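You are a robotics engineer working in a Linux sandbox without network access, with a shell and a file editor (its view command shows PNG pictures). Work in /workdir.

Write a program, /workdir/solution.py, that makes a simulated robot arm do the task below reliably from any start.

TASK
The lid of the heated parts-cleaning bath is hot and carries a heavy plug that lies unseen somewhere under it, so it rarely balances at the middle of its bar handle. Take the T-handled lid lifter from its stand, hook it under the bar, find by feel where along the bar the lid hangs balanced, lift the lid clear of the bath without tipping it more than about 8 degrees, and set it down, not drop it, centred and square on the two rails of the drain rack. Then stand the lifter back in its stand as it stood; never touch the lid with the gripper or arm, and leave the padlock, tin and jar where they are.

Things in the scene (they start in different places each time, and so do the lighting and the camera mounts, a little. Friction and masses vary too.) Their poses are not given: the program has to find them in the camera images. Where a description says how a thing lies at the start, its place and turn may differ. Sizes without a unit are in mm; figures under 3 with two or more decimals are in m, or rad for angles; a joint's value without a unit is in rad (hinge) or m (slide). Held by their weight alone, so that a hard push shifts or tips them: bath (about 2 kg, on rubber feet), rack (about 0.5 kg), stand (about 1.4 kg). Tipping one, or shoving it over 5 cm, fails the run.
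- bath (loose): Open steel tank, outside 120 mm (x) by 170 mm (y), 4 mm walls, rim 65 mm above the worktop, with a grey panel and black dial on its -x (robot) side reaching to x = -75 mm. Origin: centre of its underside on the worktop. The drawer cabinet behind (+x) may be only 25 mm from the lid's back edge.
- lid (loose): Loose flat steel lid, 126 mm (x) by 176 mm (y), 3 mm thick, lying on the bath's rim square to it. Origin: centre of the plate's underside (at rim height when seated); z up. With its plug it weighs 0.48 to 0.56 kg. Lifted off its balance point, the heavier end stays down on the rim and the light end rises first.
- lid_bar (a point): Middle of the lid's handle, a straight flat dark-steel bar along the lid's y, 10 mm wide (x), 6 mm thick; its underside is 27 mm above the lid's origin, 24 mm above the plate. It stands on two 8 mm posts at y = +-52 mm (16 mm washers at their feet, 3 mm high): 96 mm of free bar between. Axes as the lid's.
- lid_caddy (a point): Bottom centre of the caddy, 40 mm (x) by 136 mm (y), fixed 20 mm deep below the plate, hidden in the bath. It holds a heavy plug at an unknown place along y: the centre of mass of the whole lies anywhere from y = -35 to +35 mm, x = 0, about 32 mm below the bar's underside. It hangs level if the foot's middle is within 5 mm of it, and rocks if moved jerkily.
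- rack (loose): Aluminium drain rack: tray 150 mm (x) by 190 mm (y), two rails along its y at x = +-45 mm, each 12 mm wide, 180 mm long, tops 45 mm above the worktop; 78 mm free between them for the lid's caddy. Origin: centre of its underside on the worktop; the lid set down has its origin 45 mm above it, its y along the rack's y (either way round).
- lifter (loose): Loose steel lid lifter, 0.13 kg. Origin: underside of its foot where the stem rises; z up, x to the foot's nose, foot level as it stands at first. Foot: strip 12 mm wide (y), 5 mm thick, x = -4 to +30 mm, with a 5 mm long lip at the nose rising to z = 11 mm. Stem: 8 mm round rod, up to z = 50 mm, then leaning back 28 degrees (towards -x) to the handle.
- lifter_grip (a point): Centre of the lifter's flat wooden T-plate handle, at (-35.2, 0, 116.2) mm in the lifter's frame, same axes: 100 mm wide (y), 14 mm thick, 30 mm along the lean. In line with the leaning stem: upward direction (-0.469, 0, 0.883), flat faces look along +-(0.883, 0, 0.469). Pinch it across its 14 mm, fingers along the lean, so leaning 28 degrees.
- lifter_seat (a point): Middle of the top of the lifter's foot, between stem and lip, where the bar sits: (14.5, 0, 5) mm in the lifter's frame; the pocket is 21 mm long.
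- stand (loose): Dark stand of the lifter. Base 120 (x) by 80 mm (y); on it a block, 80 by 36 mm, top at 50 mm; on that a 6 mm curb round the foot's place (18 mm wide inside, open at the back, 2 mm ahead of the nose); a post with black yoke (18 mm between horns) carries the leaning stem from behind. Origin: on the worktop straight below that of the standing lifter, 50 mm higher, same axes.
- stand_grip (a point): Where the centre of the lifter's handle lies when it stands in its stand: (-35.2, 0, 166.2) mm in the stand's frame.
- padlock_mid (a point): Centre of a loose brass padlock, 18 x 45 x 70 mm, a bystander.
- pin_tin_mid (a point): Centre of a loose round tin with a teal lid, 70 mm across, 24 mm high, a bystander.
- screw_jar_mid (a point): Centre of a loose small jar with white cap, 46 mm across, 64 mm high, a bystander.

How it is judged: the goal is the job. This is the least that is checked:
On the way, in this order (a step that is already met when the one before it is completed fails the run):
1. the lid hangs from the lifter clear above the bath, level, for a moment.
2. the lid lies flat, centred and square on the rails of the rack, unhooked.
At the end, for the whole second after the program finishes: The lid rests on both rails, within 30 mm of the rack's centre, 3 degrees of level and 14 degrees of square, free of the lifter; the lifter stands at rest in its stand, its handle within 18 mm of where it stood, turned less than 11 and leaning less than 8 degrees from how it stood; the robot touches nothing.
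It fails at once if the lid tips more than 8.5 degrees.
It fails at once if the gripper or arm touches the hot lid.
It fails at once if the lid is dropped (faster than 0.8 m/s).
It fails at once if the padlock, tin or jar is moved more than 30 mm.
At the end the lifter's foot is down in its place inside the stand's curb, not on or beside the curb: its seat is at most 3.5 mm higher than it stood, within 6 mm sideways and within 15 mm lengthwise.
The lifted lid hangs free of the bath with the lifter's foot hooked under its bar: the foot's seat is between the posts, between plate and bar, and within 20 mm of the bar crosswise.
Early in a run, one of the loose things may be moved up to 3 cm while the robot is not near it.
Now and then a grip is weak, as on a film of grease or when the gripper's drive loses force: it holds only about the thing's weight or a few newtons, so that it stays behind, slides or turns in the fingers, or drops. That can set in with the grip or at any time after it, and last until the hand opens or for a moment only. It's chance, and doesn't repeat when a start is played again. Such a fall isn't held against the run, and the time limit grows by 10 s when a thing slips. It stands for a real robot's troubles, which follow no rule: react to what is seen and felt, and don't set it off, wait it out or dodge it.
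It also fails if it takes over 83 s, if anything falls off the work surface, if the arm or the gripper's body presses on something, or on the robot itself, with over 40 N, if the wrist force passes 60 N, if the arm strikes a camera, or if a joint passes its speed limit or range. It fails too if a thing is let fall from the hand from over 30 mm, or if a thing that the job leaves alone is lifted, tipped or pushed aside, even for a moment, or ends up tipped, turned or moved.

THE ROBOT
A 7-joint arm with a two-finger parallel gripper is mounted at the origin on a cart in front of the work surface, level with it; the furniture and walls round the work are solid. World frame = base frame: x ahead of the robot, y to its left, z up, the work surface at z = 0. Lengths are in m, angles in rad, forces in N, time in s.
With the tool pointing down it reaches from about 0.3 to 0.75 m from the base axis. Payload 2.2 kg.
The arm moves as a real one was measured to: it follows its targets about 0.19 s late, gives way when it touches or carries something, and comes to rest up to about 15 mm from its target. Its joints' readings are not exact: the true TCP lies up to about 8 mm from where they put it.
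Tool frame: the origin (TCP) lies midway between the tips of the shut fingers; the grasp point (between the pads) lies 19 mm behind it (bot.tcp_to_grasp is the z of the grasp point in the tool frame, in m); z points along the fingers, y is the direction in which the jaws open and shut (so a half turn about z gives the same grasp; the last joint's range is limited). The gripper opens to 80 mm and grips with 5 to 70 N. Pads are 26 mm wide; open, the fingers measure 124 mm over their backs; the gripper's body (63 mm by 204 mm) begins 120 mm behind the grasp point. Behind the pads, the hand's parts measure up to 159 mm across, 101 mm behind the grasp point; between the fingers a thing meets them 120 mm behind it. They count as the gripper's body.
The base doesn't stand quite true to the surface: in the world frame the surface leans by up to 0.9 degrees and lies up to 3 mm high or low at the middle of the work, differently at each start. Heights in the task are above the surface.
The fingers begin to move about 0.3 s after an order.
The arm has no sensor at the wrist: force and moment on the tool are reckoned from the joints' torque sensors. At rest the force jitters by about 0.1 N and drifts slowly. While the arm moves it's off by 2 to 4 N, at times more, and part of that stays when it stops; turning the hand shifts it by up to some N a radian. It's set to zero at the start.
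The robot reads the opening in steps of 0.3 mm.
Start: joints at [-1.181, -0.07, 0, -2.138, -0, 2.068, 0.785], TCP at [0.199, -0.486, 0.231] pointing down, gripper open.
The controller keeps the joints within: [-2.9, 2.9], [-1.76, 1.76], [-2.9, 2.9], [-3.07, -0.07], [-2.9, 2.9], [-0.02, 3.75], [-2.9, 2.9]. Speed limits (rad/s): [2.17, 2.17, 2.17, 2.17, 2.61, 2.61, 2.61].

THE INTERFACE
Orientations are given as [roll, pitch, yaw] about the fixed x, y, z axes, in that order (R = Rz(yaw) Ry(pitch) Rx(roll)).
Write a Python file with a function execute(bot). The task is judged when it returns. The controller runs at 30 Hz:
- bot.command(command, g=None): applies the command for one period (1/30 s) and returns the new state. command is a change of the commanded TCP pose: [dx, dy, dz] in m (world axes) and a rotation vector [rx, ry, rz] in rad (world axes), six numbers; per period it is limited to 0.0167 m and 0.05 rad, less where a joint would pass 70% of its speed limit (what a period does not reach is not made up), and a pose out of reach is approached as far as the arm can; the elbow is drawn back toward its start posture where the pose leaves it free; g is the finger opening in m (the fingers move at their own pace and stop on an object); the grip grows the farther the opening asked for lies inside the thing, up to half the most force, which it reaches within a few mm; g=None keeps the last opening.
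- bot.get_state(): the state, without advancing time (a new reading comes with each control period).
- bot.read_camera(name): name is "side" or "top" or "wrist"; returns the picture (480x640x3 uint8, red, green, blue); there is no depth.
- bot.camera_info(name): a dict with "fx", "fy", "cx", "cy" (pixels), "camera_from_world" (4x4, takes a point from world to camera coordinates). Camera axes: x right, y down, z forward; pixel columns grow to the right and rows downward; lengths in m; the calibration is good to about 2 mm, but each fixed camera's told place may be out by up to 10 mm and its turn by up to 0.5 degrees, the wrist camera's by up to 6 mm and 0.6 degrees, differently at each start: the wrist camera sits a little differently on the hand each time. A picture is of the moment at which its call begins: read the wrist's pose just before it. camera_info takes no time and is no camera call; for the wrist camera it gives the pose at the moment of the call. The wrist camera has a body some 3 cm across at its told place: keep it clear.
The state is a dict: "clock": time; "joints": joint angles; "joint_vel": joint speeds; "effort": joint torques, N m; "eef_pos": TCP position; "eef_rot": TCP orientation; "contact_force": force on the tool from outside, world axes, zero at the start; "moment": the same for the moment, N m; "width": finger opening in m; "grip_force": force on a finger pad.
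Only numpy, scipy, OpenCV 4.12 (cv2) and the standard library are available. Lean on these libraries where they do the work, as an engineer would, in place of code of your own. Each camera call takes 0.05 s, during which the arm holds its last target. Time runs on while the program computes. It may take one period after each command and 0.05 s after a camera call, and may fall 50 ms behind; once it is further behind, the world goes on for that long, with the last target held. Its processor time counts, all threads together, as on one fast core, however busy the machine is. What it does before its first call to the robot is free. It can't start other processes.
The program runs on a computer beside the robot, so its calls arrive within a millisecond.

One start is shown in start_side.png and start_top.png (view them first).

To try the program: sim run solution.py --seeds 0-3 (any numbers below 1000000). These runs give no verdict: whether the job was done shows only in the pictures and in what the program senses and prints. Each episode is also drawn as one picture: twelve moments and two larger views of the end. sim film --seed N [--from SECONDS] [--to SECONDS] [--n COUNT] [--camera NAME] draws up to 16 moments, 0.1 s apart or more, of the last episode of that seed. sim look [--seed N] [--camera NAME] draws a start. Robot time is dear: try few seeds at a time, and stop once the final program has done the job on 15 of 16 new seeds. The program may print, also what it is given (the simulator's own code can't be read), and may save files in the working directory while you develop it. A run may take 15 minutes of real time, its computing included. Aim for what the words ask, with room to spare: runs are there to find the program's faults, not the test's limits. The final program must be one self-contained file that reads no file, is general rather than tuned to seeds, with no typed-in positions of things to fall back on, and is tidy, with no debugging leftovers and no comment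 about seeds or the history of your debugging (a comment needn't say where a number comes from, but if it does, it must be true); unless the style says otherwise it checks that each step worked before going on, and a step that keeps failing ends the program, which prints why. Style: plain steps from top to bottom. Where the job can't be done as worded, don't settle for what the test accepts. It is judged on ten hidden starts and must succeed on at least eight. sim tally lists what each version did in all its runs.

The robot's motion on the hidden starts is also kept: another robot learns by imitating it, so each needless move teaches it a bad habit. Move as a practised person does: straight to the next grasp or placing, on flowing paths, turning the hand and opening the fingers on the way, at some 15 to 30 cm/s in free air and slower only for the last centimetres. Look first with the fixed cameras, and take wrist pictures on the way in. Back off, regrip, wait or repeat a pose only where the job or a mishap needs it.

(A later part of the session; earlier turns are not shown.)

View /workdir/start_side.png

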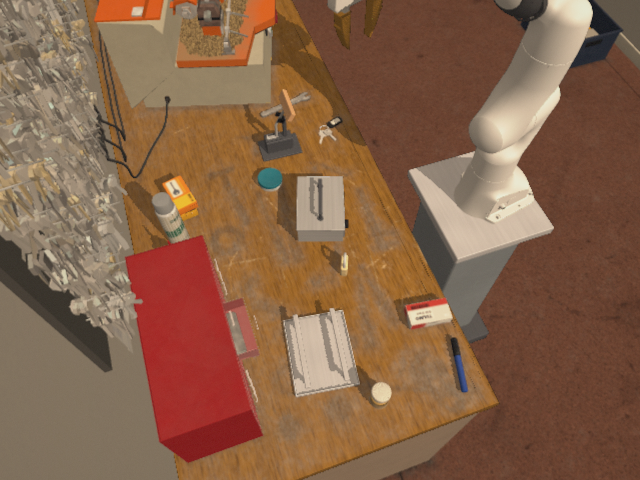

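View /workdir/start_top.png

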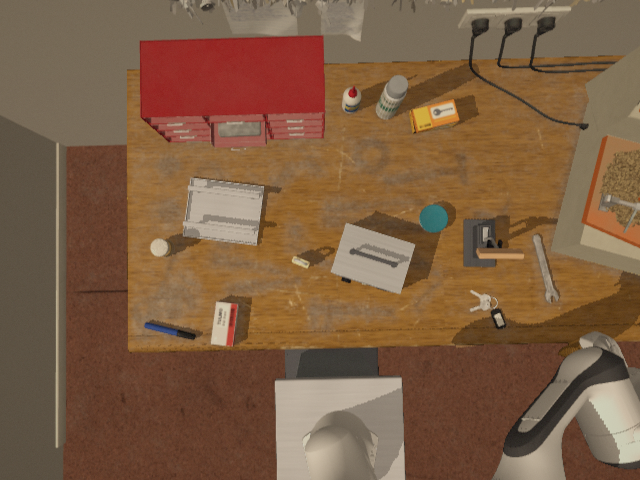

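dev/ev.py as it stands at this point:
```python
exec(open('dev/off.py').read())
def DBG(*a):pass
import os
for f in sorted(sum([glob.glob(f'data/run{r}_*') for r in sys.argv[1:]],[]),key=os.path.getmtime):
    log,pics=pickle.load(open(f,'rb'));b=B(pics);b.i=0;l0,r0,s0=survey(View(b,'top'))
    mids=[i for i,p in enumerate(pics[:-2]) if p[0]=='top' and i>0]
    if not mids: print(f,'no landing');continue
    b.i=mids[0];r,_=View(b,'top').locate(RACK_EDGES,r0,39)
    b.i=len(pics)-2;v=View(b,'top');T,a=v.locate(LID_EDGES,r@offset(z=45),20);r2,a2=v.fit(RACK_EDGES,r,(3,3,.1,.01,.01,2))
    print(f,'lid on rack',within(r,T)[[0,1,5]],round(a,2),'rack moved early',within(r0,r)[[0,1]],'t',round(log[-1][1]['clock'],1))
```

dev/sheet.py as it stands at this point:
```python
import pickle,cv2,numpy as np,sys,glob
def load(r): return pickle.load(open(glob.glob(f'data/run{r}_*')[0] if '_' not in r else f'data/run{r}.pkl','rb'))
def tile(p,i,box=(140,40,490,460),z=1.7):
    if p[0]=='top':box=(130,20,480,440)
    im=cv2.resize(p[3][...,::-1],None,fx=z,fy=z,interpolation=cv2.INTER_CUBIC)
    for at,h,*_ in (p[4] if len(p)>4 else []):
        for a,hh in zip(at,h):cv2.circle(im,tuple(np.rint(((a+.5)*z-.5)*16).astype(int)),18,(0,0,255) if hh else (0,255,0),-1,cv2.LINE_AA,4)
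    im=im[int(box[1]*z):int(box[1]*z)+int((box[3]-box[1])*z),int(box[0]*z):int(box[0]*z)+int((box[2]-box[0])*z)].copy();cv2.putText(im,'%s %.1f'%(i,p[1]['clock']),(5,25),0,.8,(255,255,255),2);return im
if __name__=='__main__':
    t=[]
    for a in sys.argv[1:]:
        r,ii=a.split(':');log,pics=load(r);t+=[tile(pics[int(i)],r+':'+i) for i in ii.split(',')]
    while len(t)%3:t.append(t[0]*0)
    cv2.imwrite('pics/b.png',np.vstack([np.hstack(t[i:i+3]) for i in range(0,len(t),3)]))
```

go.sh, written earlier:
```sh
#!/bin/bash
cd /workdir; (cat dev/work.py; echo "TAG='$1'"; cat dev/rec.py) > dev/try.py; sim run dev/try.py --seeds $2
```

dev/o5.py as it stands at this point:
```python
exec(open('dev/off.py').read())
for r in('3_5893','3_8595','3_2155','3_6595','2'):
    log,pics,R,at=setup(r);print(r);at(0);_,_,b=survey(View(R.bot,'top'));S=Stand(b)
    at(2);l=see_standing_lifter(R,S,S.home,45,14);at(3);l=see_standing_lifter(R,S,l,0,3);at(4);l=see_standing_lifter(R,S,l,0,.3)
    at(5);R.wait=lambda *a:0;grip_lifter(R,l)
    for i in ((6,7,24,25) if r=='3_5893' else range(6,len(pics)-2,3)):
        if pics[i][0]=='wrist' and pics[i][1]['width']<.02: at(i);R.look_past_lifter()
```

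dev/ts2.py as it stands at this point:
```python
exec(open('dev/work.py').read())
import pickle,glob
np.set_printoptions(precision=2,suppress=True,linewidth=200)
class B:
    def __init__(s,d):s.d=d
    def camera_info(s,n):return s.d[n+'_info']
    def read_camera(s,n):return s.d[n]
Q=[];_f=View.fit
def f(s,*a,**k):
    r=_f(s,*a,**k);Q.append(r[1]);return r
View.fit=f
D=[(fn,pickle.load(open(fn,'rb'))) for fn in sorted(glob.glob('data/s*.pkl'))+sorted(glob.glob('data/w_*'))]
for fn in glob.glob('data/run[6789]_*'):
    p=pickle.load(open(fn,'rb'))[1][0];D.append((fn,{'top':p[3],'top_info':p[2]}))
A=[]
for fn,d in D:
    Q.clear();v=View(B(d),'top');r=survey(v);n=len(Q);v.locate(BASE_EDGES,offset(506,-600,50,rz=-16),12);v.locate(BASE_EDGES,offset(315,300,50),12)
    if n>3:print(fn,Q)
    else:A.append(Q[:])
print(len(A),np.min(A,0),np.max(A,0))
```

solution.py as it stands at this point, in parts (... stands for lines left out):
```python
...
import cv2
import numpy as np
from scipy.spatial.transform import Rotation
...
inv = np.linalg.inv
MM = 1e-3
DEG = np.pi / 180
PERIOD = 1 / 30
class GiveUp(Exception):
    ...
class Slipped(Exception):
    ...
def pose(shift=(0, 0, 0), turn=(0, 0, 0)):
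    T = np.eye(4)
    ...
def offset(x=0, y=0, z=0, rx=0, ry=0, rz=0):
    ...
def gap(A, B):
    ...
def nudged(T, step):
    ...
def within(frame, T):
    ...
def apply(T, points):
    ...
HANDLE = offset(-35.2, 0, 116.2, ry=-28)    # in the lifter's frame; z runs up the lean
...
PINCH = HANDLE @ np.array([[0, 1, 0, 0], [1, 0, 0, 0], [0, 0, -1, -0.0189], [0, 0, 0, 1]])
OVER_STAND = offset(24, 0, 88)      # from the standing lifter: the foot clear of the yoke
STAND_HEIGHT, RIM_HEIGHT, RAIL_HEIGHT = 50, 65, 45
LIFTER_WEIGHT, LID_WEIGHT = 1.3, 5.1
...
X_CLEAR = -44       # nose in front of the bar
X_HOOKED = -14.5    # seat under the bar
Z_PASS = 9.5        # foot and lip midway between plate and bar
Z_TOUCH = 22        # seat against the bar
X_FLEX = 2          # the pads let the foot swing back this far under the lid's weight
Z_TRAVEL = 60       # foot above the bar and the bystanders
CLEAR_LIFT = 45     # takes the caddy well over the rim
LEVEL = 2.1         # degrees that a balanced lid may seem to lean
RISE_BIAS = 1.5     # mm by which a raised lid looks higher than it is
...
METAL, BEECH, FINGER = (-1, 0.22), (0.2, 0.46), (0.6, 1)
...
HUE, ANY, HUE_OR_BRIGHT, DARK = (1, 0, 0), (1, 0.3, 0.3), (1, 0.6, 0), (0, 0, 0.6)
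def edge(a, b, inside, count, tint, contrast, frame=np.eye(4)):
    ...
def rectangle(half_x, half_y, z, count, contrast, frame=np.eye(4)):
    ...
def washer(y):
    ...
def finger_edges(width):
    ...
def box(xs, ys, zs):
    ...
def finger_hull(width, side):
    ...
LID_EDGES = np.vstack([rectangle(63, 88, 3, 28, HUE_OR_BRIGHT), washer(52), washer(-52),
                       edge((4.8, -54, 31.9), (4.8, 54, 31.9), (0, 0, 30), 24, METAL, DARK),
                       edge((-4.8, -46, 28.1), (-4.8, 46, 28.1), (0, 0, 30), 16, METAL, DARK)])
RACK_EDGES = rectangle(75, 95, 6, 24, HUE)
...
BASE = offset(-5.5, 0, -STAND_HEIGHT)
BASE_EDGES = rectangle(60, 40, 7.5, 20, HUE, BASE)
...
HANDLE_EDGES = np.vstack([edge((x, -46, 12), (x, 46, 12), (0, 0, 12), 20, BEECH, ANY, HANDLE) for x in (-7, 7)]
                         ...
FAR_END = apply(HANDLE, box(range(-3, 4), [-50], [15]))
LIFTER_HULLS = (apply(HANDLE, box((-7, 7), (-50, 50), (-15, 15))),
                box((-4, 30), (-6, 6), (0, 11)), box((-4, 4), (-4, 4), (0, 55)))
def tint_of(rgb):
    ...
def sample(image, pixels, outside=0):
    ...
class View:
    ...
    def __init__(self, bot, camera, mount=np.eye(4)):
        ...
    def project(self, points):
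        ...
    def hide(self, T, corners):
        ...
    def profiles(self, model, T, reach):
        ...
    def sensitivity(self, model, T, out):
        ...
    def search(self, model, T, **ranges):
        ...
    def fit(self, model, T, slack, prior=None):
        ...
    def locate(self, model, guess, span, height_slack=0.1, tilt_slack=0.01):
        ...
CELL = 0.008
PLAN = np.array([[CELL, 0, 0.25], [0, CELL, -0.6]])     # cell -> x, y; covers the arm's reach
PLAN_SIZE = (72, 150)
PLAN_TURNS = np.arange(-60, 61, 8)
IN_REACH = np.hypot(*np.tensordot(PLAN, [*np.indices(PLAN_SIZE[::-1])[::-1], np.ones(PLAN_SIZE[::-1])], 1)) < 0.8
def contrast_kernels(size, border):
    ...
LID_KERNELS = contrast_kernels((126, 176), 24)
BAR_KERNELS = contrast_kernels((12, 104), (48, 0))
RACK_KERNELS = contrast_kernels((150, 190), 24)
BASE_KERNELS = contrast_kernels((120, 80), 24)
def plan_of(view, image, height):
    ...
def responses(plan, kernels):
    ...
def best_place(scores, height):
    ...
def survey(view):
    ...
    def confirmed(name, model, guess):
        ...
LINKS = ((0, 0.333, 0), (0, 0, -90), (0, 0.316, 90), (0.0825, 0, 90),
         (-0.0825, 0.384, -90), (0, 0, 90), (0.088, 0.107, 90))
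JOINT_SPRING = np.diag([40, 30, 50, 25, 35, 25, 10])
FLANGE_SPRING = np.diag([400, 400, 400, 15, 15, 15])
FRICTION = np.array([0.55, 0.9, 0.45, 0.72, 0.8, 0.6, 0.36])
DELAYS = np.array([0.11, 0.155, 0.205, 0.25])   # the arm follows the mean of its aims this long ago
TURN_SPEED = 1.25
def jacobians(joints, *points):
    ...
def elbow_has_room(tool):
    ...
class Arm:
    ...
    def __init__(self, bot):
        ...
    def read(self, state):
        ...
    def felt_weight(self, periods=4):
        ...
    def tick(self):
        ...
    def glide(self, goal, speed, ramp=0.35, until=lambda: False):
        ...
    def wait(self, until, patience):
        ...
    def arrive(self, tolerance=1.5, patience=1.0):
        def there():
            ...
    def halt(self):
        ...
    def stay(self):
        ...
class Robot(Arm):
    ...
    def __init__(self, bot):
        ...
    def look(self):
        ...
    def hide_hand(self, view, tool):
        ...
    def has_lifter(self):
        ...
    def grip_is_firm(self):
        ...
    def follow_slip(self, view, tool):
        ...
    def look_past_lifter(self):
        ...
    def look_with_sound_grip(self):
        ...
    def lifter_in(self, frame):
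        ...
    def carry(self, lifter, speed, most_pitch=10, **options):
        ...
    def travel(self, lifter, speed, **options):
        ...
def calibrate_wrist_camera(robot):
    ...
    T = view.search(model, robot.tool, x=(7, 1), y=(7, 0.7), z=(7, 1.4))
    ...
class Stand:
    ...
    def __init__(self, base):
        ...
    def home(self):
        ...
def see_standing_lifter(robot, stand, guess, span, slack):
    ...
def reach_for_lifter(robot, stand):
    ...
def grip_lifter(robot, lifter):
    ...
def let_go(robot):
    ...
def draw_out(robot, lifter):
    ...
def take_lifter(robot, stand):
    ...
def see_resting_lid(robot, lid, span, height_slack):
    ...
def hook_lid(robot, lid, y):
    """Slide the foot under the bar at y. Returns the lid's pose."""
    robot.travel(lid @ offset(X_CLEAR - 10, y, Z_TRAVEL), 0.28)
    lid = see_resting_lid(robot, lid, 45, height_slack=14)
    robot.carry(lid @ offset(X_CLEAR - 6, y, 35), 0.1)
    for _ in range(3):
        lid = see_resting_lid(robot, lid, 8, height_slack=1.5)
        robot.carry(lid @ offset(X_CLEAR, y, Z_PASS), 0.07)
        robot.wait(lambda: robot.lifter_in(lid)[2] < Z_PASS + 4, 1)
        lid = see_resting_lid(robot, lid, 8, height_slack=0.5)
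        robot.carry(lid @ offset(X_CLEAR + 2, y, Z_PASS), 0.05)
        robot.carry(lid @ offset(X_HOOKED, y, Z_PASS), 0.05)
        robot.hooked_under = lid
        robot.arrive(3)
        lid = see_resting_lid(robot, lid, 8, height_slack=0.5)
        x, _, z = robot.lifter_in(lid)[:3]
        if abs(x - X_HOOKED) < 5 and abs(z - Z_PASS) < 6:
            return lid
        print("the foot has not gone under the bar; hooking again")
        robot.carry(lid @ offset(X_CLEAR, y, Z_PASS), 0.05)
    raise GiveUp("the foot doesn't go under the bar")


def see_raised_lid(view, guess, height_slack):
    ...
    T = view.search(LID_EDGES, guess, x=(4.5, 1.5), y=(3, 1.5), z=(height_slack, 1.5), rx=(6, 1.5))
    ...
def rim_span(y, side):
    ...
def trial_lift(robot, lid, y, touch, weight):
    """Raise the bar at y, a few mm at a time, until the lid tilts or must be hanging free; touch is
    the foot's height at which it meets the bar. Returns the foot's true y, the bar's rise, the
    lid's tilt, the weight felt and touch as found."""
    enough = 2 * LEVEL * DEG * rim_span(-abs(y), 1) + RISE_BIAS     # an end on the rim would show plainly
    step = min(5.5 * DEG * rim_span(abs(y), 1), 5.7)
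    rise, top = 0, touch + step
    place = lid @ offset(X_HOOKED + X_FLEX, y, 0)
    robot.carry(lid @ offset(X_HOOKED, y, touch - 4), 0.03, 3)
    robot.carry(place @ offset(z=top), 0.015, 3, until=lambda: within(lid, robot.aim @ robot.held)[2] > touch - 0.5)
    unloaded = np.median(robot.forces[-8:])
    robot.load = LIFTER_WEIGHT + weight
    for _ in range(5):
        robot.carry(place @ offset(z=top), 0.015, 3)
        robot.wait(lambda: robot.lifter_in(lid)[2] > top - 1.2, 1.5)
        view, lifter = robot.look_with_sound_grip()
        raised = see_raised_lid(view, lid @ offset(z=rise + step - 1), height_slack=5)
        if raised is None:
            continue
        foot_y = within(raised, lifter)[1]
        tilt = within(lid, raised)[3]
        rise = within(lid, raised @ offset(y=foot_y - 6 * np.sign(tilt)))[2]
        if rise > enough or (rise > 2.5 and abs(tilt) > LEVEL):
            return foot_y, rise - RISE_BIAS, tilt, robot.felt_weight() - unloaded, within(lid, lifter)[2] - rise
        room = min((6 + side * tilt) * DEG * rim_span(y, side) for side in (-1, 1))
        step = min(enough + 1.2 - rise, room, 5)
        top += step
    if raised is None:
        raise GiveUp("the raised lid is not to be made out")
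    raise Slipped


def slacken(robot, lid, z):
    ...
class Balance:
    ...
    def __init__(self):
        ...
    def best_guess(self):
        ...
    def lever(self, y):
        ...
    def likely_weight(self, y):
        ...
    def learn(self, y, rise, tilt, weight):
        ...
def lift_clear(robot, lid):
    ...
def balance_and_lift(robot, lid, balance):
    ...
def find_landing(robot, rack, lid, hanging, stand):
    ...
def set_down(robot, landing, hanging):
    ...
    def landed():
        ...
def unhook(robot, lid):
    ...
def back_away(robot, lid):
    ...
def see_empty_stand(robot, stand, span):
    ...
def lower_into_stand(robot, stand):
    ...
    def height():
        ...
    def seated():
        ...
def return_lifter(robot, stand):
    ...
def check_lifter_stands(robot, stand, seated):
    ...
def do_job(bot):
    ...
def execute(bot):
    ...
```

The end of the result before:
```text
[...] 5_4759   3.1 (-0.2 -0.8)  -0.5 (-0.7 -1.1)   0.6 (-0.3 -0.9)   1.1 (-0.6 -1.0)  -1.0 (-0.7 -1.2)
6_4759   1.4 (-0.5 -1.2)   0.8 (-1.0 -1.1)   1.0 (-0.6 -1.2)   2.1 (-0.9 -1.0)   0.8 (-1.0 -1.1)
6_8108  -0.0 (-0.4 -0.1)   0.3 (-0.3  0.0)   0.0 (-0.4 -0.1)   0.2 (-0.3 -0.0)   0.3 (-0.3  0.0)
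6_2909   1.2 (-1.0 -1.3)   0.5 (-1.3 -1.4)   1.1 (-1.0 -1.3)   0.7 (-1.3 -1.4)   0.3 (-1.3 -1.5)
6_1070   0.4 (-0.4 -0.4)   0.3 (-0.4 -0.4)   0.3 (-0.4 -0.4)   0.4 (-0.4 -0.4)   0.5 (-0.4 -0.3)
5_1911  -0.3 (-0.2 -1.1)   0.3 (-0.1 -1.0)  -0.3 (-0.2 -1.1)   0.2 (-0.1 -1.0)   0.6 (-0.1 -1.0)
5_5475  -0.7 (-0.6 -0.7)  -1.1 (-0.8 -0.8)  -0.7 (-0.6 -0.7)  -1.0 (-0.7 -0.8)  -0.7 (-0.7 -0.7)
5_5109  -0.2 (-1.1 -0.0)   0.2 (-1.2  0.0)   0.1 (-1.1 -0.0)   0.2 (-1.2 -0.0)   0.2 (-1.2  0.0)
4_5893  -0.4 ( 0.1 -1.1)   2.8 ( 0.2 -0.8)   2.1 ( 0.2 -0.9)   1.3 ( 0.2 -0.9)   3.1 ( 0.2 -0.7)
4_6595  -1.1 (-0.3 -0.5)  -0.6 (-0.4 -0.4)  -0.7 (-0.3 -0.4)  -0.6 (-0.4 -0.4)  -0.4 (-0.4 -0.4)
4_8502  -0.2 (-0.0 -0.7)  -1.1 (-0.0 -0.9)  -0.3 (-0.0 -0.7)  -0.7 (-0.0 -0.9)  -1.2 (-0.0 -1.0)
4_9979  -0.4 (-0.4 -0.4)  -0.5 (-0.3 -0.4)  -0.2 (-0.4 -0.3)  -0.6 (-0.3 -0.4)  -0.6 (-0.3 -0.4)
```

```bash
cd /workdir && export OPENBLAS_NUM_THREADS=1; python3 - <<'E'
exec(open('dev/ed.py').read())
rep("height_slack=1.5)","height_slack=3)")
rep('''z + 4, 1)
        lid = see_resting_lid(robot, lid, 8, height_slack=0.5)''','''z + 4, 1)
        lid = see_resting_lid(robot, lid, 8, height_slack=2)''')
rep("0.4 if span > 10 else 0.15","0.4 if span > 10 else 0.2")
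rep("rim_span(abs(y), 1), 5.7)","rim_span(abs(y), 1), 5)")
save()
E
dev/go.sh 8 205,208,209 | grep -v ' slip [012]\.[05]$'; python3 dev/ev.py 8
```

```text
seed 205: ran (29.77 s, 0.28 s of it while the program computed)
  peaks (forces smoothed over 0.04 s; joint_speed as a share of its limit): {'wrist_N': 7.04, 'joint_speed': 0.41}
  printed:
    0.3 p0 survey [540.4 204.4  65.    0.   -0.  -16.3] [490.8 -15.1   0.   -0.   -0.  -11.6] [ 636.  -191.2   50.     0.     0.   -14.5]
    0.4 p1 mount [ 4.6 -2.9 -2.7 -0.2  0.   0.2] 0.99
    2.7 p2 standing [ 640.8 -195.1   51.3   -0.8   -0.3  -13.5] 0.91 [ 0.   0.1 -0.   0.  -0.   0.1] 1.0
    3.2 p3 standing [ 640.7 -194.2   53.3   -0.8   -0.6  -13.4] 0.85 [ 0. -0. -0.  0. -0. -0.] 1.0
    4.0 p4 standing [ 640.6 -193.9   53.2   -0.8   -0.6  -13.4] 0.82 [ 0.2  0.6  0.  -0.   0.  -0.1] 0.95
    4.7 p4 grip [ 0.2 -0.5 -0.8 -0.  -0.   0.1]
    7.4 p7 lid [543.7 204.8  69.3  -0.3  -1.2 -15.2] 0.95
    7.7 p8 lid [544.9 206.2  69.9  -0.2  -1.2 -15.3] 1.0
    8.4 p9 lid [545.4 207.   69.3  -0.2  -1.1 -15.2] 1.0
    9.4 p10 lid [545.3 206.3  69.5  -0.1  -1.1 -15.2] 1.0
    9.4 p10 hooked [-17.5   0.9   9.1   0.1   0.1   0.1]
    10.8 p11 raised [-0.  -0.8 -0.1 -2.   0.   0. ] 1.0
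    10.8 p11 trial [-12.3   0.7  25.4   0.   -0.    0. ] 3.62 -2.04 4.84
    11.4 p12 raised [-0.2 -2.8  0.4 -4.7  0.  -0.1] 1.0
    11.4 p12 trial [-12.5  -0.   29.4  -0.   -0.   -0. ] 7.64 -4.75 5.74
    at y = +1 mm: 5.7 N, raised 7.6 mm, tilt -4.7 degrees
    12.2 p13 lid [543.9 204.2  69.7  -0.   -1.2 -15.7] 0.98
    13.7 p14 raised [-0.9 -1.   0.4 -1.4  0.   0.6] 0.86
    13.7 p14 trial [-12.5  17.3  25.3  -0.   -0.   -0.1] 3.48 -1.43 5.62
    14.4 p15 raised [ 0.2 -0.8  0.2 -5.2 -0.   0.4] 0.78
    14.4 p15 trial [-12.3  17.5  29.3  -0.   -0.   -0. ] 5.84 -5.15 6.8
    at y = +16 mm: 6.8 N, raised 5.8 mm, tilt -5.2 degrees
    15.3 p16 lid [543.  203.4  69.7   0.2  -1.2 -15.2] 0.79
    16.7 p17 raised [-0.6 -2.1 -1.3  1.3  0.1 -0.1] 0.73
    16.7 p17 trial [-12.8  28.1  25.3   0.1   0.   -0. ] 2.05 1.27 5.56
    17.4 p18 raised [-0.3 -2.1 -1.5  1.1  0.2 -0.1] 0.73
    17.4 p18 trial [-12.5  28.2  30.5  -0.    0.   -0. ] 6.94 1.08 6.19
    17.9 p19 raised [-0.8 -2.7 -1.5  1.   0.2 -0.1] 0.73
    17.9 p19 trial [-12.9  27.7  33.1  -0.    0.   -0. ] 9.51 0.95 7.11
    at y = +31 mm: 7.1 N, raised 9.5 mm, tilt +1.0 degrees
    18.8 p20 raised [-0.5 -2.5 -1.4  1.1  0.2 -0.1] 0.73
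    18.9 p21 landing [7.  1.3 0.2] 1.52 0.87 [482.7   2.8   0.   -0.   -0.  -11.6] 1.0
    21.8 p21 landed [ 2.3  1.4 -2.1  0.1 -0.4  0.1] -3.14 -2.56
    23.1 p23 unhooked [-2.2 -4.   0.1  0.  -0.2 -0.1] 0.62
    25.1 p24 stand [ 0.2 -1.8 -0.   0.   0.   0. ] 0.99
    25.9 p25 stand [-0.3  1.8 -0.   0.  -0.  -0. ] 1.0
    27.1 p25 seat [ 0.6 -0.6  1.4 -0.1 -0.2 -0.1] -1.19
    28.4 p26 standing [ 640.2 -195.2   53.5   -0.8   -0.6  -13.6] 0.86 [-0.   1.2  0.1  0.   0.   0. ] 1.0
    28.4 p26 final [ 0.2 -0.5 -0.1 -0.1 -0.  -0.1]
    done: the lid is on the rack and the lifter in its stand
    saved /workdir/data/run8_4479.pkl t=28.5 q4min -2.99
seed 208: ran (28.72 s, 0.37 s of it while the program computed)
  peaks (forces smoothed over 0.04 s; joint_speed as a share of its limit): {'wrist_N': 7.1, 'joint_speed': 0.46}
  printed:
    0.4 p0 survey [552.9 196.4  65.    0.    0.    8.8] [ 643.3 -105.5    0.    -0.    -0.    12.5] [ 466.2 -308.7   50.     0.     0.    -5.5]
    0.4 p1 mount [ 2.3  2.7 -3.6 -0.1  0.2  0.2] 0.99
    2.9 p2 standing [ 470.6 -316.4   49.5   -0.5    0.5   -4.7] 0.95 [-0. -0.  0. -0.  0. -0.] 1.0
    3.4 p3 standing [ 471.4 -315.5   50.1   -0.5    0.4   -4.5] 0.94 [-0.  -0.   0.   0.   0.  -0.1] 0.96
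    4.3 p4 standing [ 471.7 -314.4   50.1   -0.4    0.4   -4.5] 0.86 [ 0.4  0.2 -0.   0.  -0.  -0.1] 0.94
    5.0 p4 grip [ 1.  -0.4 -0.2  0.   0.1 -0. ]
    7.8 p7 lid [556.8 198.1  70.8  -0.3  -0.4  10. ] 1.0
    8.1 p8 lid [557.5 199.2  71.8  -0.3  -0.5  10. ] 1.0
    8.8 p9 lid [557.1 200.6  72.9  -0.2  -0.5  10. ] 1.0
    9.8 p10 lid [557.3 200.1  72.9  -0.2  -0.5  10.1] 1.0
    9.8 p10 hooked [-16.5   1.6   9.3   0.1   0.1   0. ]
    11.1 p11 raised [ 2.5 -1.7  1.6 -4.1 -0.2  0.8] 1.0
    11.1 p11 trial [-12.2   0.5  25.3   0.   -0.    0. ] 4.92 -4.13 3.94
    at y = +1 mm: 3.9 N, raised 4.9 mm, tilt -4.1 degrees
    11.8 p12 lid [557.7 198.3  73.   -0.2  -0.5  10. ] 1.0
    13.3 p13 raised [ 0.9 -2.6  1.6 -3.8 -0.2  0.1] 0.78
    13.3 p13 trial [-12.8  22.3  24.2  -0.1   0.1   0.1] 2.94 -3.79 5.11
    at y = +24 mm: 5.1 N, raised 2.9 mm, tilt -3.8 degrees
    14.1 p14 lid [556.1 195.4  73.   -0.2  -0.5   9.2] 0.83
    15.6 p15 raised [ 1.2 -0.5 -0.4  0.2  0.1 -0. ] 0.75
    15.6 p15 trial [-12.6  33.4  23.6   0.1   0.1  -0. ] 2.13 0.16 4.69
    16.2 p16 raised [ 0.8 -0.8 -0.3  0.   0.  -0. ] 0.75
    16.2 p16 trial [-13.   33.1  27.5   0.    0.   -0. ] 6.1 0.05 4.2
    16.8 p17 raised [ 1.2 -0.7  0.   0.2 -0.  -0. ] 0.75
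    16.8 p17 trial [-12.4  33.1  31.6  -0.   -0.   -0. ] 10.63 0.2 4.24
    at y = +34 mm: 4.2 N, raised 10.6 mm, tilt +0.2 degrees
    17.7 p18 raised [ 1.4 -0.6  0.3  0.4 -0.   0. ] 0.75
    17.8 p19 landing [6.9 3.9 0.1] 1.24 0.7 [ 654.6 -132.5    0.    -0.    -0.    12.6] 0.98
    21.2 p19 landed [ 3.9 -0.9  0.2 -0.1 -0.4  0. ] -3.2 -4.07
    22.5 p21 unhooked [-0.5 -4.  -0.  -0.   0.  -0. ] 0.62
    24.2 p22 stand [-0.  -2.1  0.  -0.  -0.  -0.1] 0.88
    24.9 p23 stand [ 0.   1.6 -0.   0.  -0.   0.1] 0.98
    25.9 p23 seat [-0.2  0.   1.8 -0.  -0.1 -0. ] -0.95
    27.3 p24 standing [ 471.  -315.    49.4   -0.5    0.3   -4.8] 0.8 [ 0.1 -0.5 -0.  -0.  -0.   0.1] 0.98
    27.3 p24 final [ 0.2  0.8 -0.2 -0.1 -0.  -0.2]
    done: the lid is on the rack and the lifter in its stand
    saved /workdir/data/run8_4589.pkl t=27.4 q4min -2.82
seed 209: ran (30.52 s, 0.41 s of it while the program computed)
  peaks (forces smoothed over 0.04 s; joint_speed as a share of its limit): {'wrist_N': 6.76, 'joint_speed': 0.49}
  printed:
    0.5 p0 survey [454.   23.1  65.    0.    0.   -8.9] [480.7 275.1   0.    0.   -0.    5.7] [ 657.8 -221.1   50.     0.     0.    -6.1]
    0.5 p1 mount [ 0.3 -1.4 -3.   0.1  0.4 -0. ] 0.99
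    3.0 p2 standing [ 665.3 -214.2   52.7   -1.3    0.4   -4.9] 0.85 [ 0.  -0.1 -0.1  0.  -0.  -0. ] 0.98
    3.5 p3 standing [ 665.8 -213.3   53.4   -1.2    0.3   -4.8] 0.92 [ 0.  -0.1 -0.1  0.  -0.  -0.1] 0.98
    4.3 p4 standing [ 665.8 -212.6   53.8   -1.2    0.2   -4.7] 0.92 [ 0.5  0.2 -0.1  0.  -0.  -0.2] 0.87
    5.0 p4 grip [ 0.  -0.5 -0.7 -0.  -0.  -0. ]
    7.4 p7 lid [459.3  30.6  71.6  -0.7  -0.2  -7.7] 0.93
    7.7 p8 lid [460.3  31.9  71.5  -0.9  -0.4  -7.8] 0.93
    8.5 p9 lid [460.7  34.   71.2  -1.   -0.6  -7.7] 0.85
    9.4 p10 lid [460.8  34.3  70.9  -1.   -0.6  -7.7] 0.92
    9.4 p10 hooked [-18.5  -0.1   9.6   0.2   1.   -0. ]
    11.3 p11 raised [-0.4 -0.4 -0.2 -2.4 -0.1 -0. ] 0.91
    11.3 p11 trial [-13.1   0.1  25.3   0.    0.1  -0.2] 3.43 -2.38 4.32
    at y = -0 mm: 4.3 N, raised 3.4 mm, tilt -2.4 degrees
    12.1 p12 lid [459.8  35.3  70.8  -1.   -0.7  -8.1] 0.97
    13.5 p13 raised [-0.   1.6 -0.7  2.1  0.1 -0.1] 0.78
    13.5 p13 trial [-12.7  19.3  25.3  -0.1   0.1  -0.1] 3.38 2.07 5.56
    14.2 p14 raised [-0.6  3.1 -0.4  5.   0.  -0.1] 0.81
    14.2 p14 trial [-12.5  19.5  30.4   0.    0.   -0.2] 9.41 4.99 6.27
    at y = +18 mm: 6.3 N, raised 9.4 mm, tilt +5.0 degrees
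    15.1 p15 lid [458.5  37.1  70.6  -1.   -0.6  -7.6] 0.78
    16.6 p16 raised [-0.9  0.8 -0.5 -0.3  0.   0. ] 0.94
    16.6 p16 trial [-12.9   8.1  25.2   0.    0.1  -0.1] 3.26 -0.26 6.02
    17.3 p17 raised [-0.8  0.4 -0.1 -0.2 -0.   0.1] 0.92
    17.3 p17 trial [-12.4   7.7  30.3   0.    0.   -0.1] 8.82 -0.24 5.49
    at y = +7 mm: 5.5 N, raised 8.8 mm, tilt -0.2 degrees
    18.2 p18 raised [-0.7  0.4  0.3 -0.4 -0.   0.1] 0.95
    18.3 p19 landing [ 6.8  9.6 -0.1] 1.08 0.86 [465.3 284.4   0.    0.   -0.    5.7] 0.92
    21.4 p19 landed [ 3.9  1.6 -1.9  0.2 -0.5  0.1] -3.29 -3.69
    22.6 p21 unhooked [-2.8 -0.2  0.   0.2 -0.1  0.4] 0.93
    25.5 p22 stand [ 0.2 -1.8 -0.   0.   0.   0. ] 0.96
    26.3 p23 stand [-0.1  1.6 -0.   0.  -0.  -0. ] 0.93
    27.3 p23 seat [ 0.  -0.3  1.8  0.  -0.1 -0.1] 0.62
    29.1 p24 standing [ 666.  -213.7   54.1   -1.2    0.2   -4.7] 0.88 [ 0.   0.3 -0.   0.  -0.  -0.3] 0.98
    29.1 p24 final [ 0.4 -0.2 -0.2  0.  -0.   0. ]
    done: the lid is on the rack and the lifter in its stand
    saved /workdir/data/run8_132.pkl t=29.2 q4min -3.04
seed 205 drawn, picture: /workdir/pics/film_48_205.png
seed 208 drawn, picture: /workdir/pics/film_48_208.png
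seed 209 drawn, picture: /workdir/pics/film_48_209.png
3 run
data/run8_4589.pkl lid on rack [ 3.7  2.1 -0.1] 0.78 rack moved early [  5.2 -28.8] t 27.2
data/run8_132.pkl lid on rack [ 2.  -2.4 -0.1] 0.72 rack moved early [-14.4  10.9] t 29.1
data/run8_4479.pkl lid on rack [-0.1  5.3  0.1] 0.63 rack moved early [-11.5  15.9] t 28.3
```

```bash
cd /workdir && export OPENBLAS_NUM_THREADS=1; cat > dev/sh3.py <<'E'
from sheet import *
t=[]
for a in sys.argv[1:]:
    r,ii=a.split(':');log,pics=load(r);t+=[tile(pics[int(i)],r+':'+i,(195,85,420,315),2.7) for i in ii.split(',')]
while len(t)%3:t.append(t[0]*0)
cv2.imwrite('pics/b.png',np.vstack([np.hstack(t[i:i+3]) for i in range(0,len(t),3)]))
E
python3 dev/sh3.py 8_4479:14,15,16,19,23 8_4589:13,14,17,21
```

View /workdir/pics/b.png

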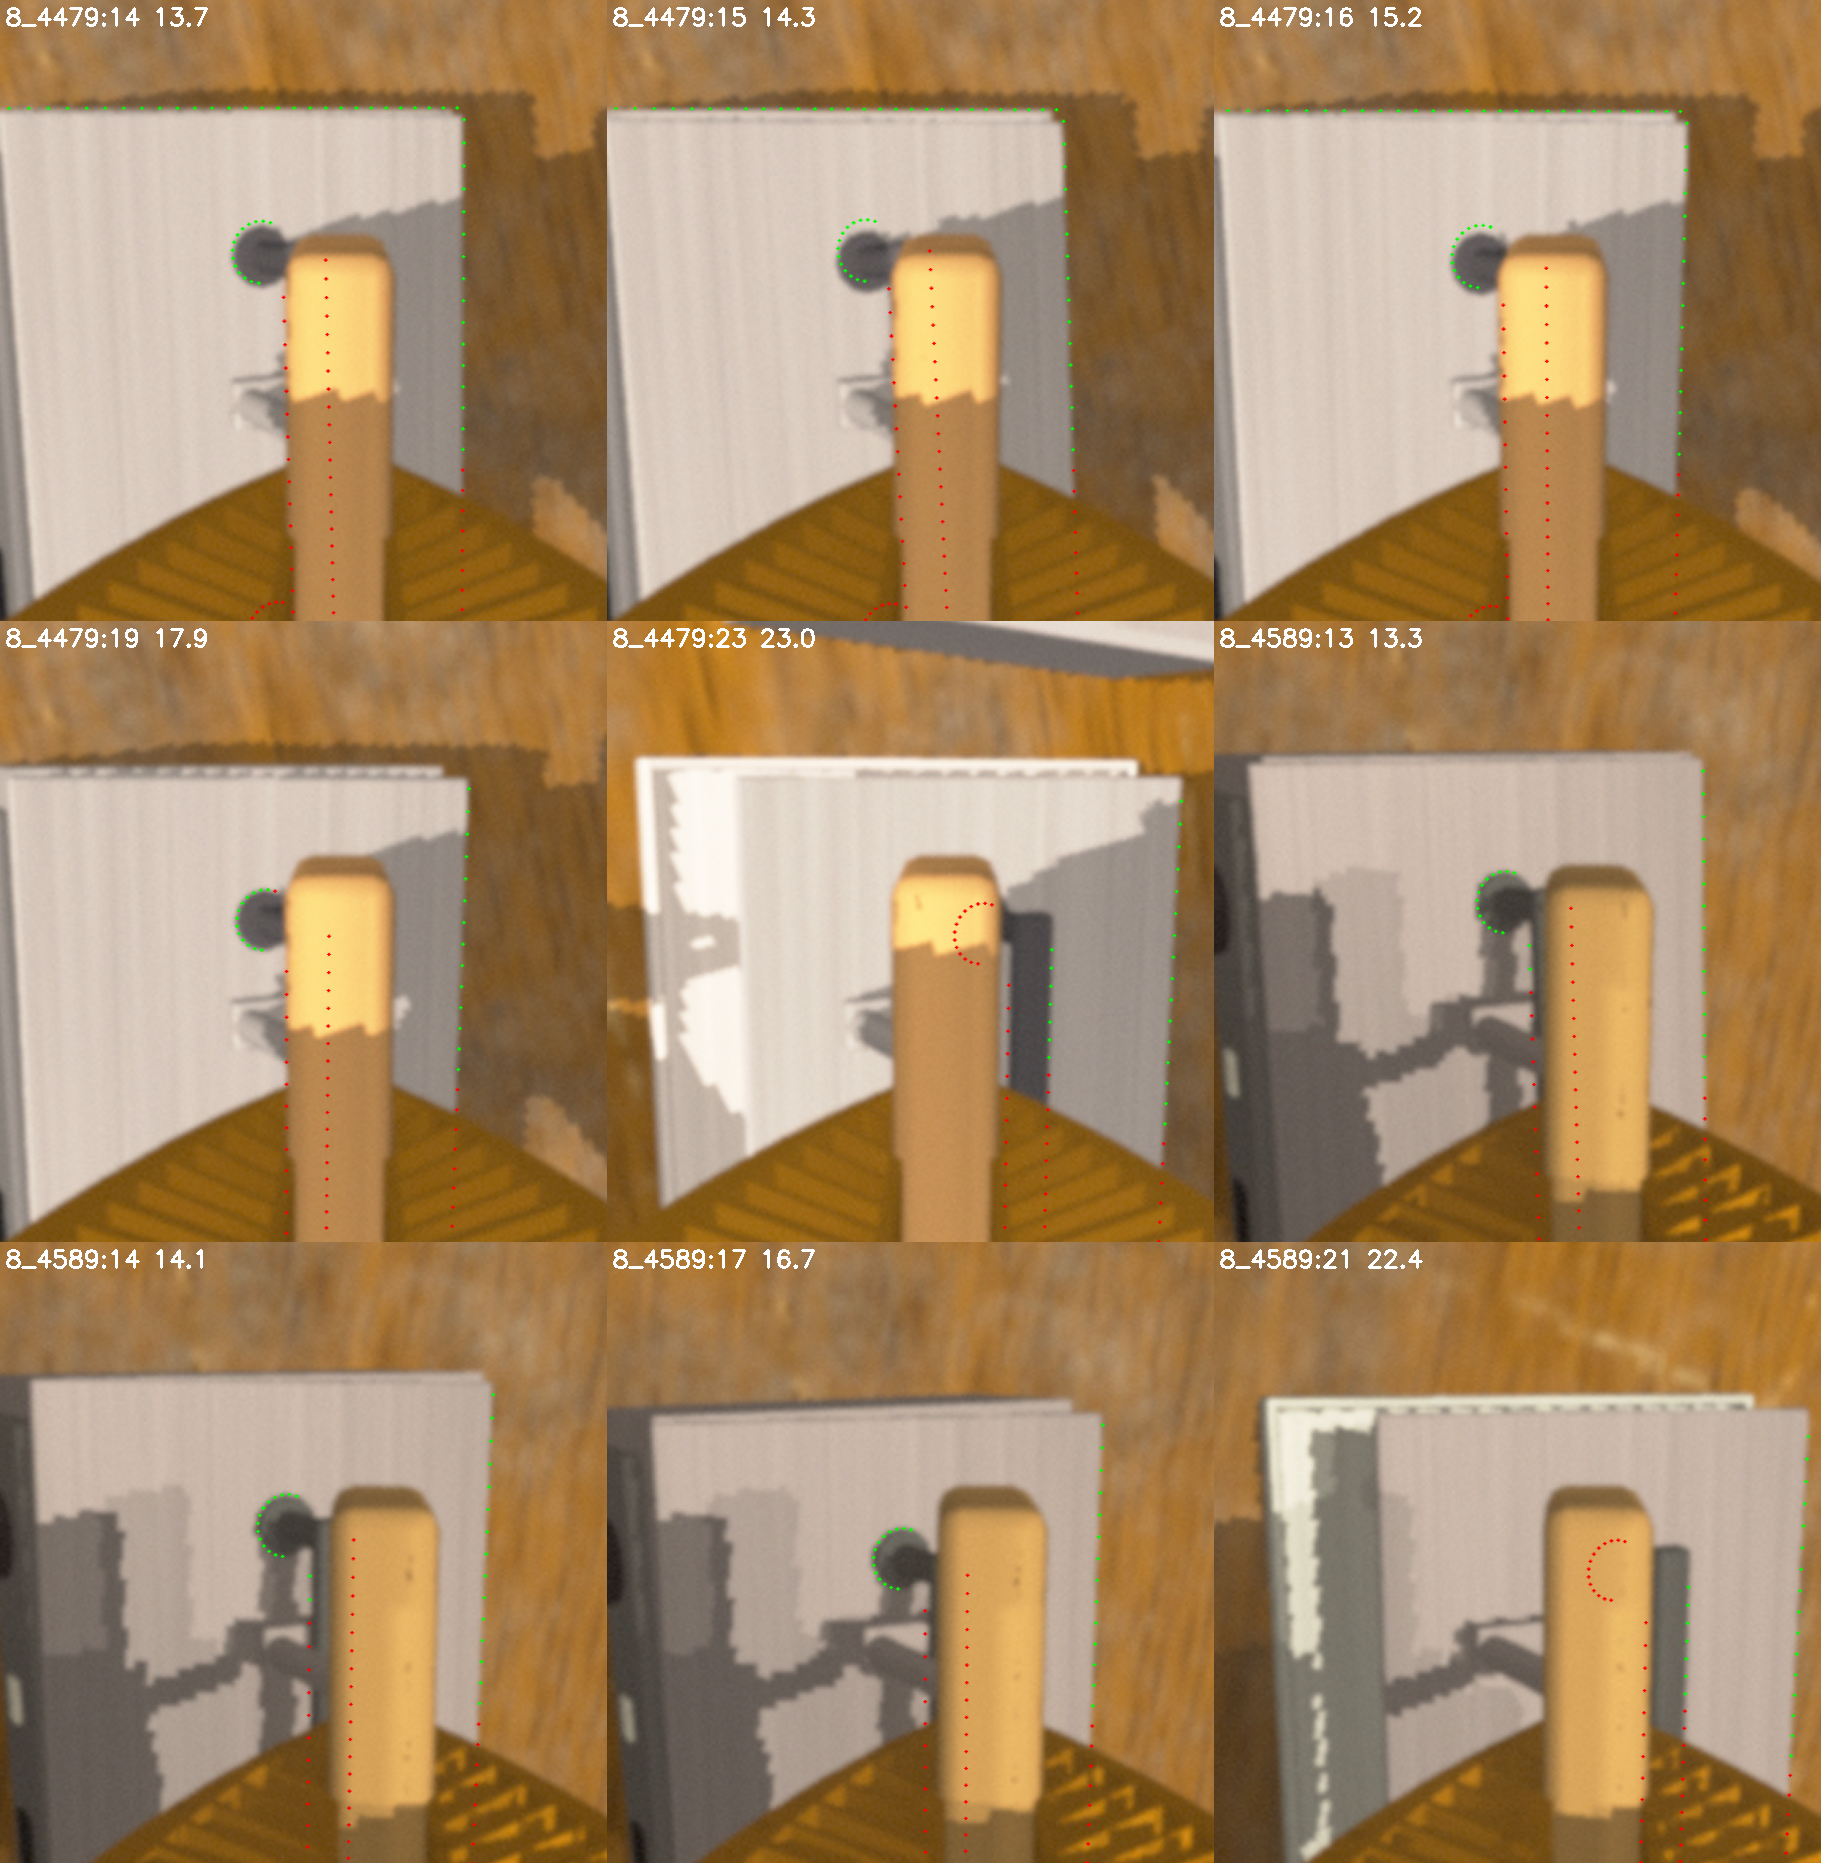

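```bash
cd /workdir && export OPENBLAS_NUM_THREADS=1; python3 - <<'E'
exec(open('dev/ed.py').read())
rep("> np.abs(points)))","> np.abs(points) - 9 * MM))")
rep('''less those of the plate that the camera looks in under: these are easily
    confused with edges of the bath."""''','''less those of the plate that the camera looks in under, or nearly: these
    are easily confused with edges of the bath."""''')
rep("0.3 * len(model)","0.22 * len(model)")
rep('''        found = view.search(model, lid, x=(36, 1), y=(4, 2))
        found, agreement = view.fit(model, found, (5,''','''        found, agreement = view.fit(model, view.search(model, lid, x=(36, 1)), (5,''')
rep("min((6 + side * tilt)","min((5.3 + side * tilt)")
save()
E
cat > dev/o17.py <<'E'
exec(open('dev/off.py').read())
def DBG(*a):
    if a[0]=='raised':Q[0]=a[2]
Q=[0]
for r in('8_4479','8_4589','8_132'):
    log,pics,R,at=setup(r);R.wait=lambda *a:0;R.held=inv(PINCH);R.follow_slip=lambda *a:False;print(r)
    at(0);lid=survey(View(R.bot,'top'))[0];end=([i for i,p in enumerate(pics) if p[0]=='top'])[1]
    for n,i in enumerate(range(7,end)):
        at(i);v,l,_=R.look_past_lifter();lz=within(lid,l)[2]
        if n<4 or lz<21.5: lid,a=v.locate(plain_lid_edges(v,lid),lid,45 if n==0 else 8,(14,3,2,.5)[min(n,3)],.4 if n==0 else .2);print('  rest',i,within(np.eye(4),lid),round(a,2))
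        else:U=see_raised_lid(v,lid@offset(z=lz-21.5));print('     up',i,within(lid,U),'lz %.1f y %.1f'%(lz,within(U,l)[1]),round(Q[0],2))
log,_=load('8_132');print([(round(l[1]['clock'],1),round(l[1]['joints'][3],3)) for l in log[::10] if l[1]['joints'][3]<-2.98])
class B2:
    def __init__(s,d):s.d=d
    def camera_info(s,n):return s.d[n+'_info']
    def read_camera(s,n):return s.d[n]
A=[]
for fn in sorted(glob.glob('data/s*.pkl'))+sorted(glob.glob('data/w_*')):
    lid,rack,_=survey(View(B2(pickle.load(open(fn,'rb'))),'top'))
    def need(T,x,z):
        for p in np.arange(0,15,.5):
            if elbow_has_room(T@offset(x,0,z)@offset(14.5,0,5,ry=p)@offset(-14.5,0,-5)@PINCH):return p
    A.append((np.hypot(*lid[:2,3])*1e3,need(lid,-44,9),need(lid,-13,16),np.hypot(*rack[:2,3])*1e3,need(rack,-13,60),need(rack,-48,54)))
A=np.array(A);print(A[np.argsort(A[:,0])[:6]]);print(A[np.argsort(A[:,3])[:6]])
E
python3 dev/o17.py
```

```text
8_4479
  rest 7 [543.7 204.7  69.2  -0.3  -1.2 -15.2] 0.94
  rest 8 [544.9 206.   69.9  -0.3  -1.2 -15.3] 1.0
  rest 9 [545.3 206.9  69.3  -0.2  -1.1 -15.2] 1.0
  rest 10 [545.3 206.2  69.5  -0.1  -1.1 -15.2] 1.0
     up 11 [ 0.1 -0.8  3.6 -2.1 -0.   0. ] lz 24.7 y 0.7 1.0
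     up 12 [-0.  -2.8  7.9 -4.7  0.  -0.1] lz 28.7 y 1.0 1.0
  rest 13 [543.9 204.   69.7  -0.1  -1.2 -15.7] 0.98
     up 14 [-0.2 -2.4  3.  -2.6 -0.   0. ] lz 24.6 y 18.6 1.0
     up 15 [ 0.1 -3.7  8.1 -5.6 -0.1  0.1] lz 28.6 y 19.1 1.0
  rest 16 [542.  201.5  69.5  -0.1  -1.1 -16.2] 1.0
     up 17 [-0.8 -0.4  2.6 -0.1  0.1 -0.1] lz 25.0 y 30.1 0.99
     up 18 [-0.5 -0.4  7.5 -0.3  0.1 -0.1] lz 30.1 y 30.0 0.99
     up 19 [-1.  -1.  10.1 -0.2  0.1 -0.1] lz 32.7 y 30.1 0.99
     up 20 [-0.3 -0.5 41.8 -0.1  0.  -0. ] lz 63.8 y 30.0 0.99
8_4589
  rest 7 [556.8 198.1  70.8  -0.3  -0.4  10. ] 1.0
  rest 8 [557.5 199.2  71.8  -0.3  -0.5  10. ] 1.0
  rest 9 [557.1 200.6  72.9  -0.2  -0.5  10. ] 1.0
  rest 10 [557.3 200.1  72.9  -0.2  -0.5  10.1] 1.0
     up 11 [ 2.6 -1.7  5.3 -4.1 -0.2  0.8] lz 25.2 y -0.3 1.0
  rest 12 [557.7 198.3  72.9  -0.2  -0.5  10. ] 1.0
     up 13 [ 1.2 -2.7  4.5 -3.8 -0.2  0.1] lz 24.1 y 22.4 1.0
  rest 14 [556.1 195.4  73.   -0.1  -0.5   9.2] 1.0
     up 15 [ 1.3 -0.5  1.8  0.2  0.  -0. ] lz 23.5 y 32.7 1.0
     up 16 [ 0.9 -0.8  5.8  0.  -0.  -0. ] lz 27.4 y 32.7 1.0
     up 17 [ 1.3 -0.7 10.3  0.2 -0.   0. ] lz 31.5 y 32.7 1.0
     up 18 [ 2.4 -1.  44.5  0.4 -0.1  0. ] lz 65.5 y 32.5 1.0
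8_132
  rest 7 [459.3  30.6  71.6  -0.7  -0.2  -7.7] 0.93
  rest 8 [460.2  31.9  71.6  -0.9  -0.4  -7.8] 0.93
  rest 9 [460.7  34.   71.1  -1.   -0.6  -7.7] 0.85
  rest 10 [460.8  34.3  70.8  -1.   -0.6  -7.7] 0.92
     up 11 [-0.3 -0.4  3.4 -2.4 -0.1 -0. ] lz 24.8 y -0.4 0.91
  rest 12 [459.8  35.3  70.8  -1.   -0.7  -8.1] 0.95
     up 13 [ 0.1  1.5  2.8  2.1  0.  -0.1] lz 24.8 y 18.5 0.94
     up 14 [-0.5  3.1  8.2  5.   0.  -0.1] lz 29.9 y 18.3 1.0
  rest 15 [458.5  37.1  70.6  -1.   -0.6  -7.6] 0.93
     up 16 [-0.6  0.2  2.8 -0.4 -0.  -0. ] lz 24.6 y 7.8 0.97
     up 17 [-0.6  0.4  8.6 -0.2 -0.   0.1] lz 29.7 y 7.2 0.92
     up 18 [ 0.4  1.2 43.4 -0.1 -0.   0.1] lz 64.5 y 7.2 0.95
[(7.9, np.float64(-3.038)), (8.2, np.float64(-3.036)), (8.6, np.float64(-3.012)), (8.9, np.float64(-3.009)), (9.3, np.float64(-3.012)), (9.7, np.float64(-3.012)), (10.0, np.float64(-3.012)), (10.3, np.float64(-3.006)), (10.7, np.float64(-2.996)), (11.0, np.float64(-2.996)), (11.4, np.float64(-2.996)), (11.7, np.float64(-2.997)), (12.0, np.float64(-3.004)), (12.4, np.float64(-3.008)), (12.8, np.float64(-2.995)), (13.1, np.float64(-2.986)), (15.2, np.float64(-2.989)), (15.6, np.float64(-2.998)), (15.9, np.float64(-3.005)), (16.2, np.float64(-2.999)), (16.6, np.float64(-2.992)), (17.0, np.float64(-2.992)), (17.3, np.float64(-2.986)), (17.7, np.float64(-2.981))]
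[[461.2   4.5   0.5 649.4   0.    0. ]
 [478.8   0.    0.  534.3   0.    0. ]
 [479.2   2.5   0.  626.1   0.    0. ]
 [488.3   1.5   0.  626.1   0.    0. ]
 [494.4   0.    0.  690.9   0.    0. ]
 [509.7   0.    0.  656.3   0.    0. ]]
[[591.9   0.    0.  486.8   0.    2.5]
 [642.    0.    0.  497.8   0.    2. ]
 [551.6   0.    0.  503.    0.    1. ]
 [637.1   0.    0.  509.5   0.    0. ]
 [639.9   0.    0.  524.2   0.    0. ]
 [666.5   0.    0.  525.4   0.    0. ]]
```

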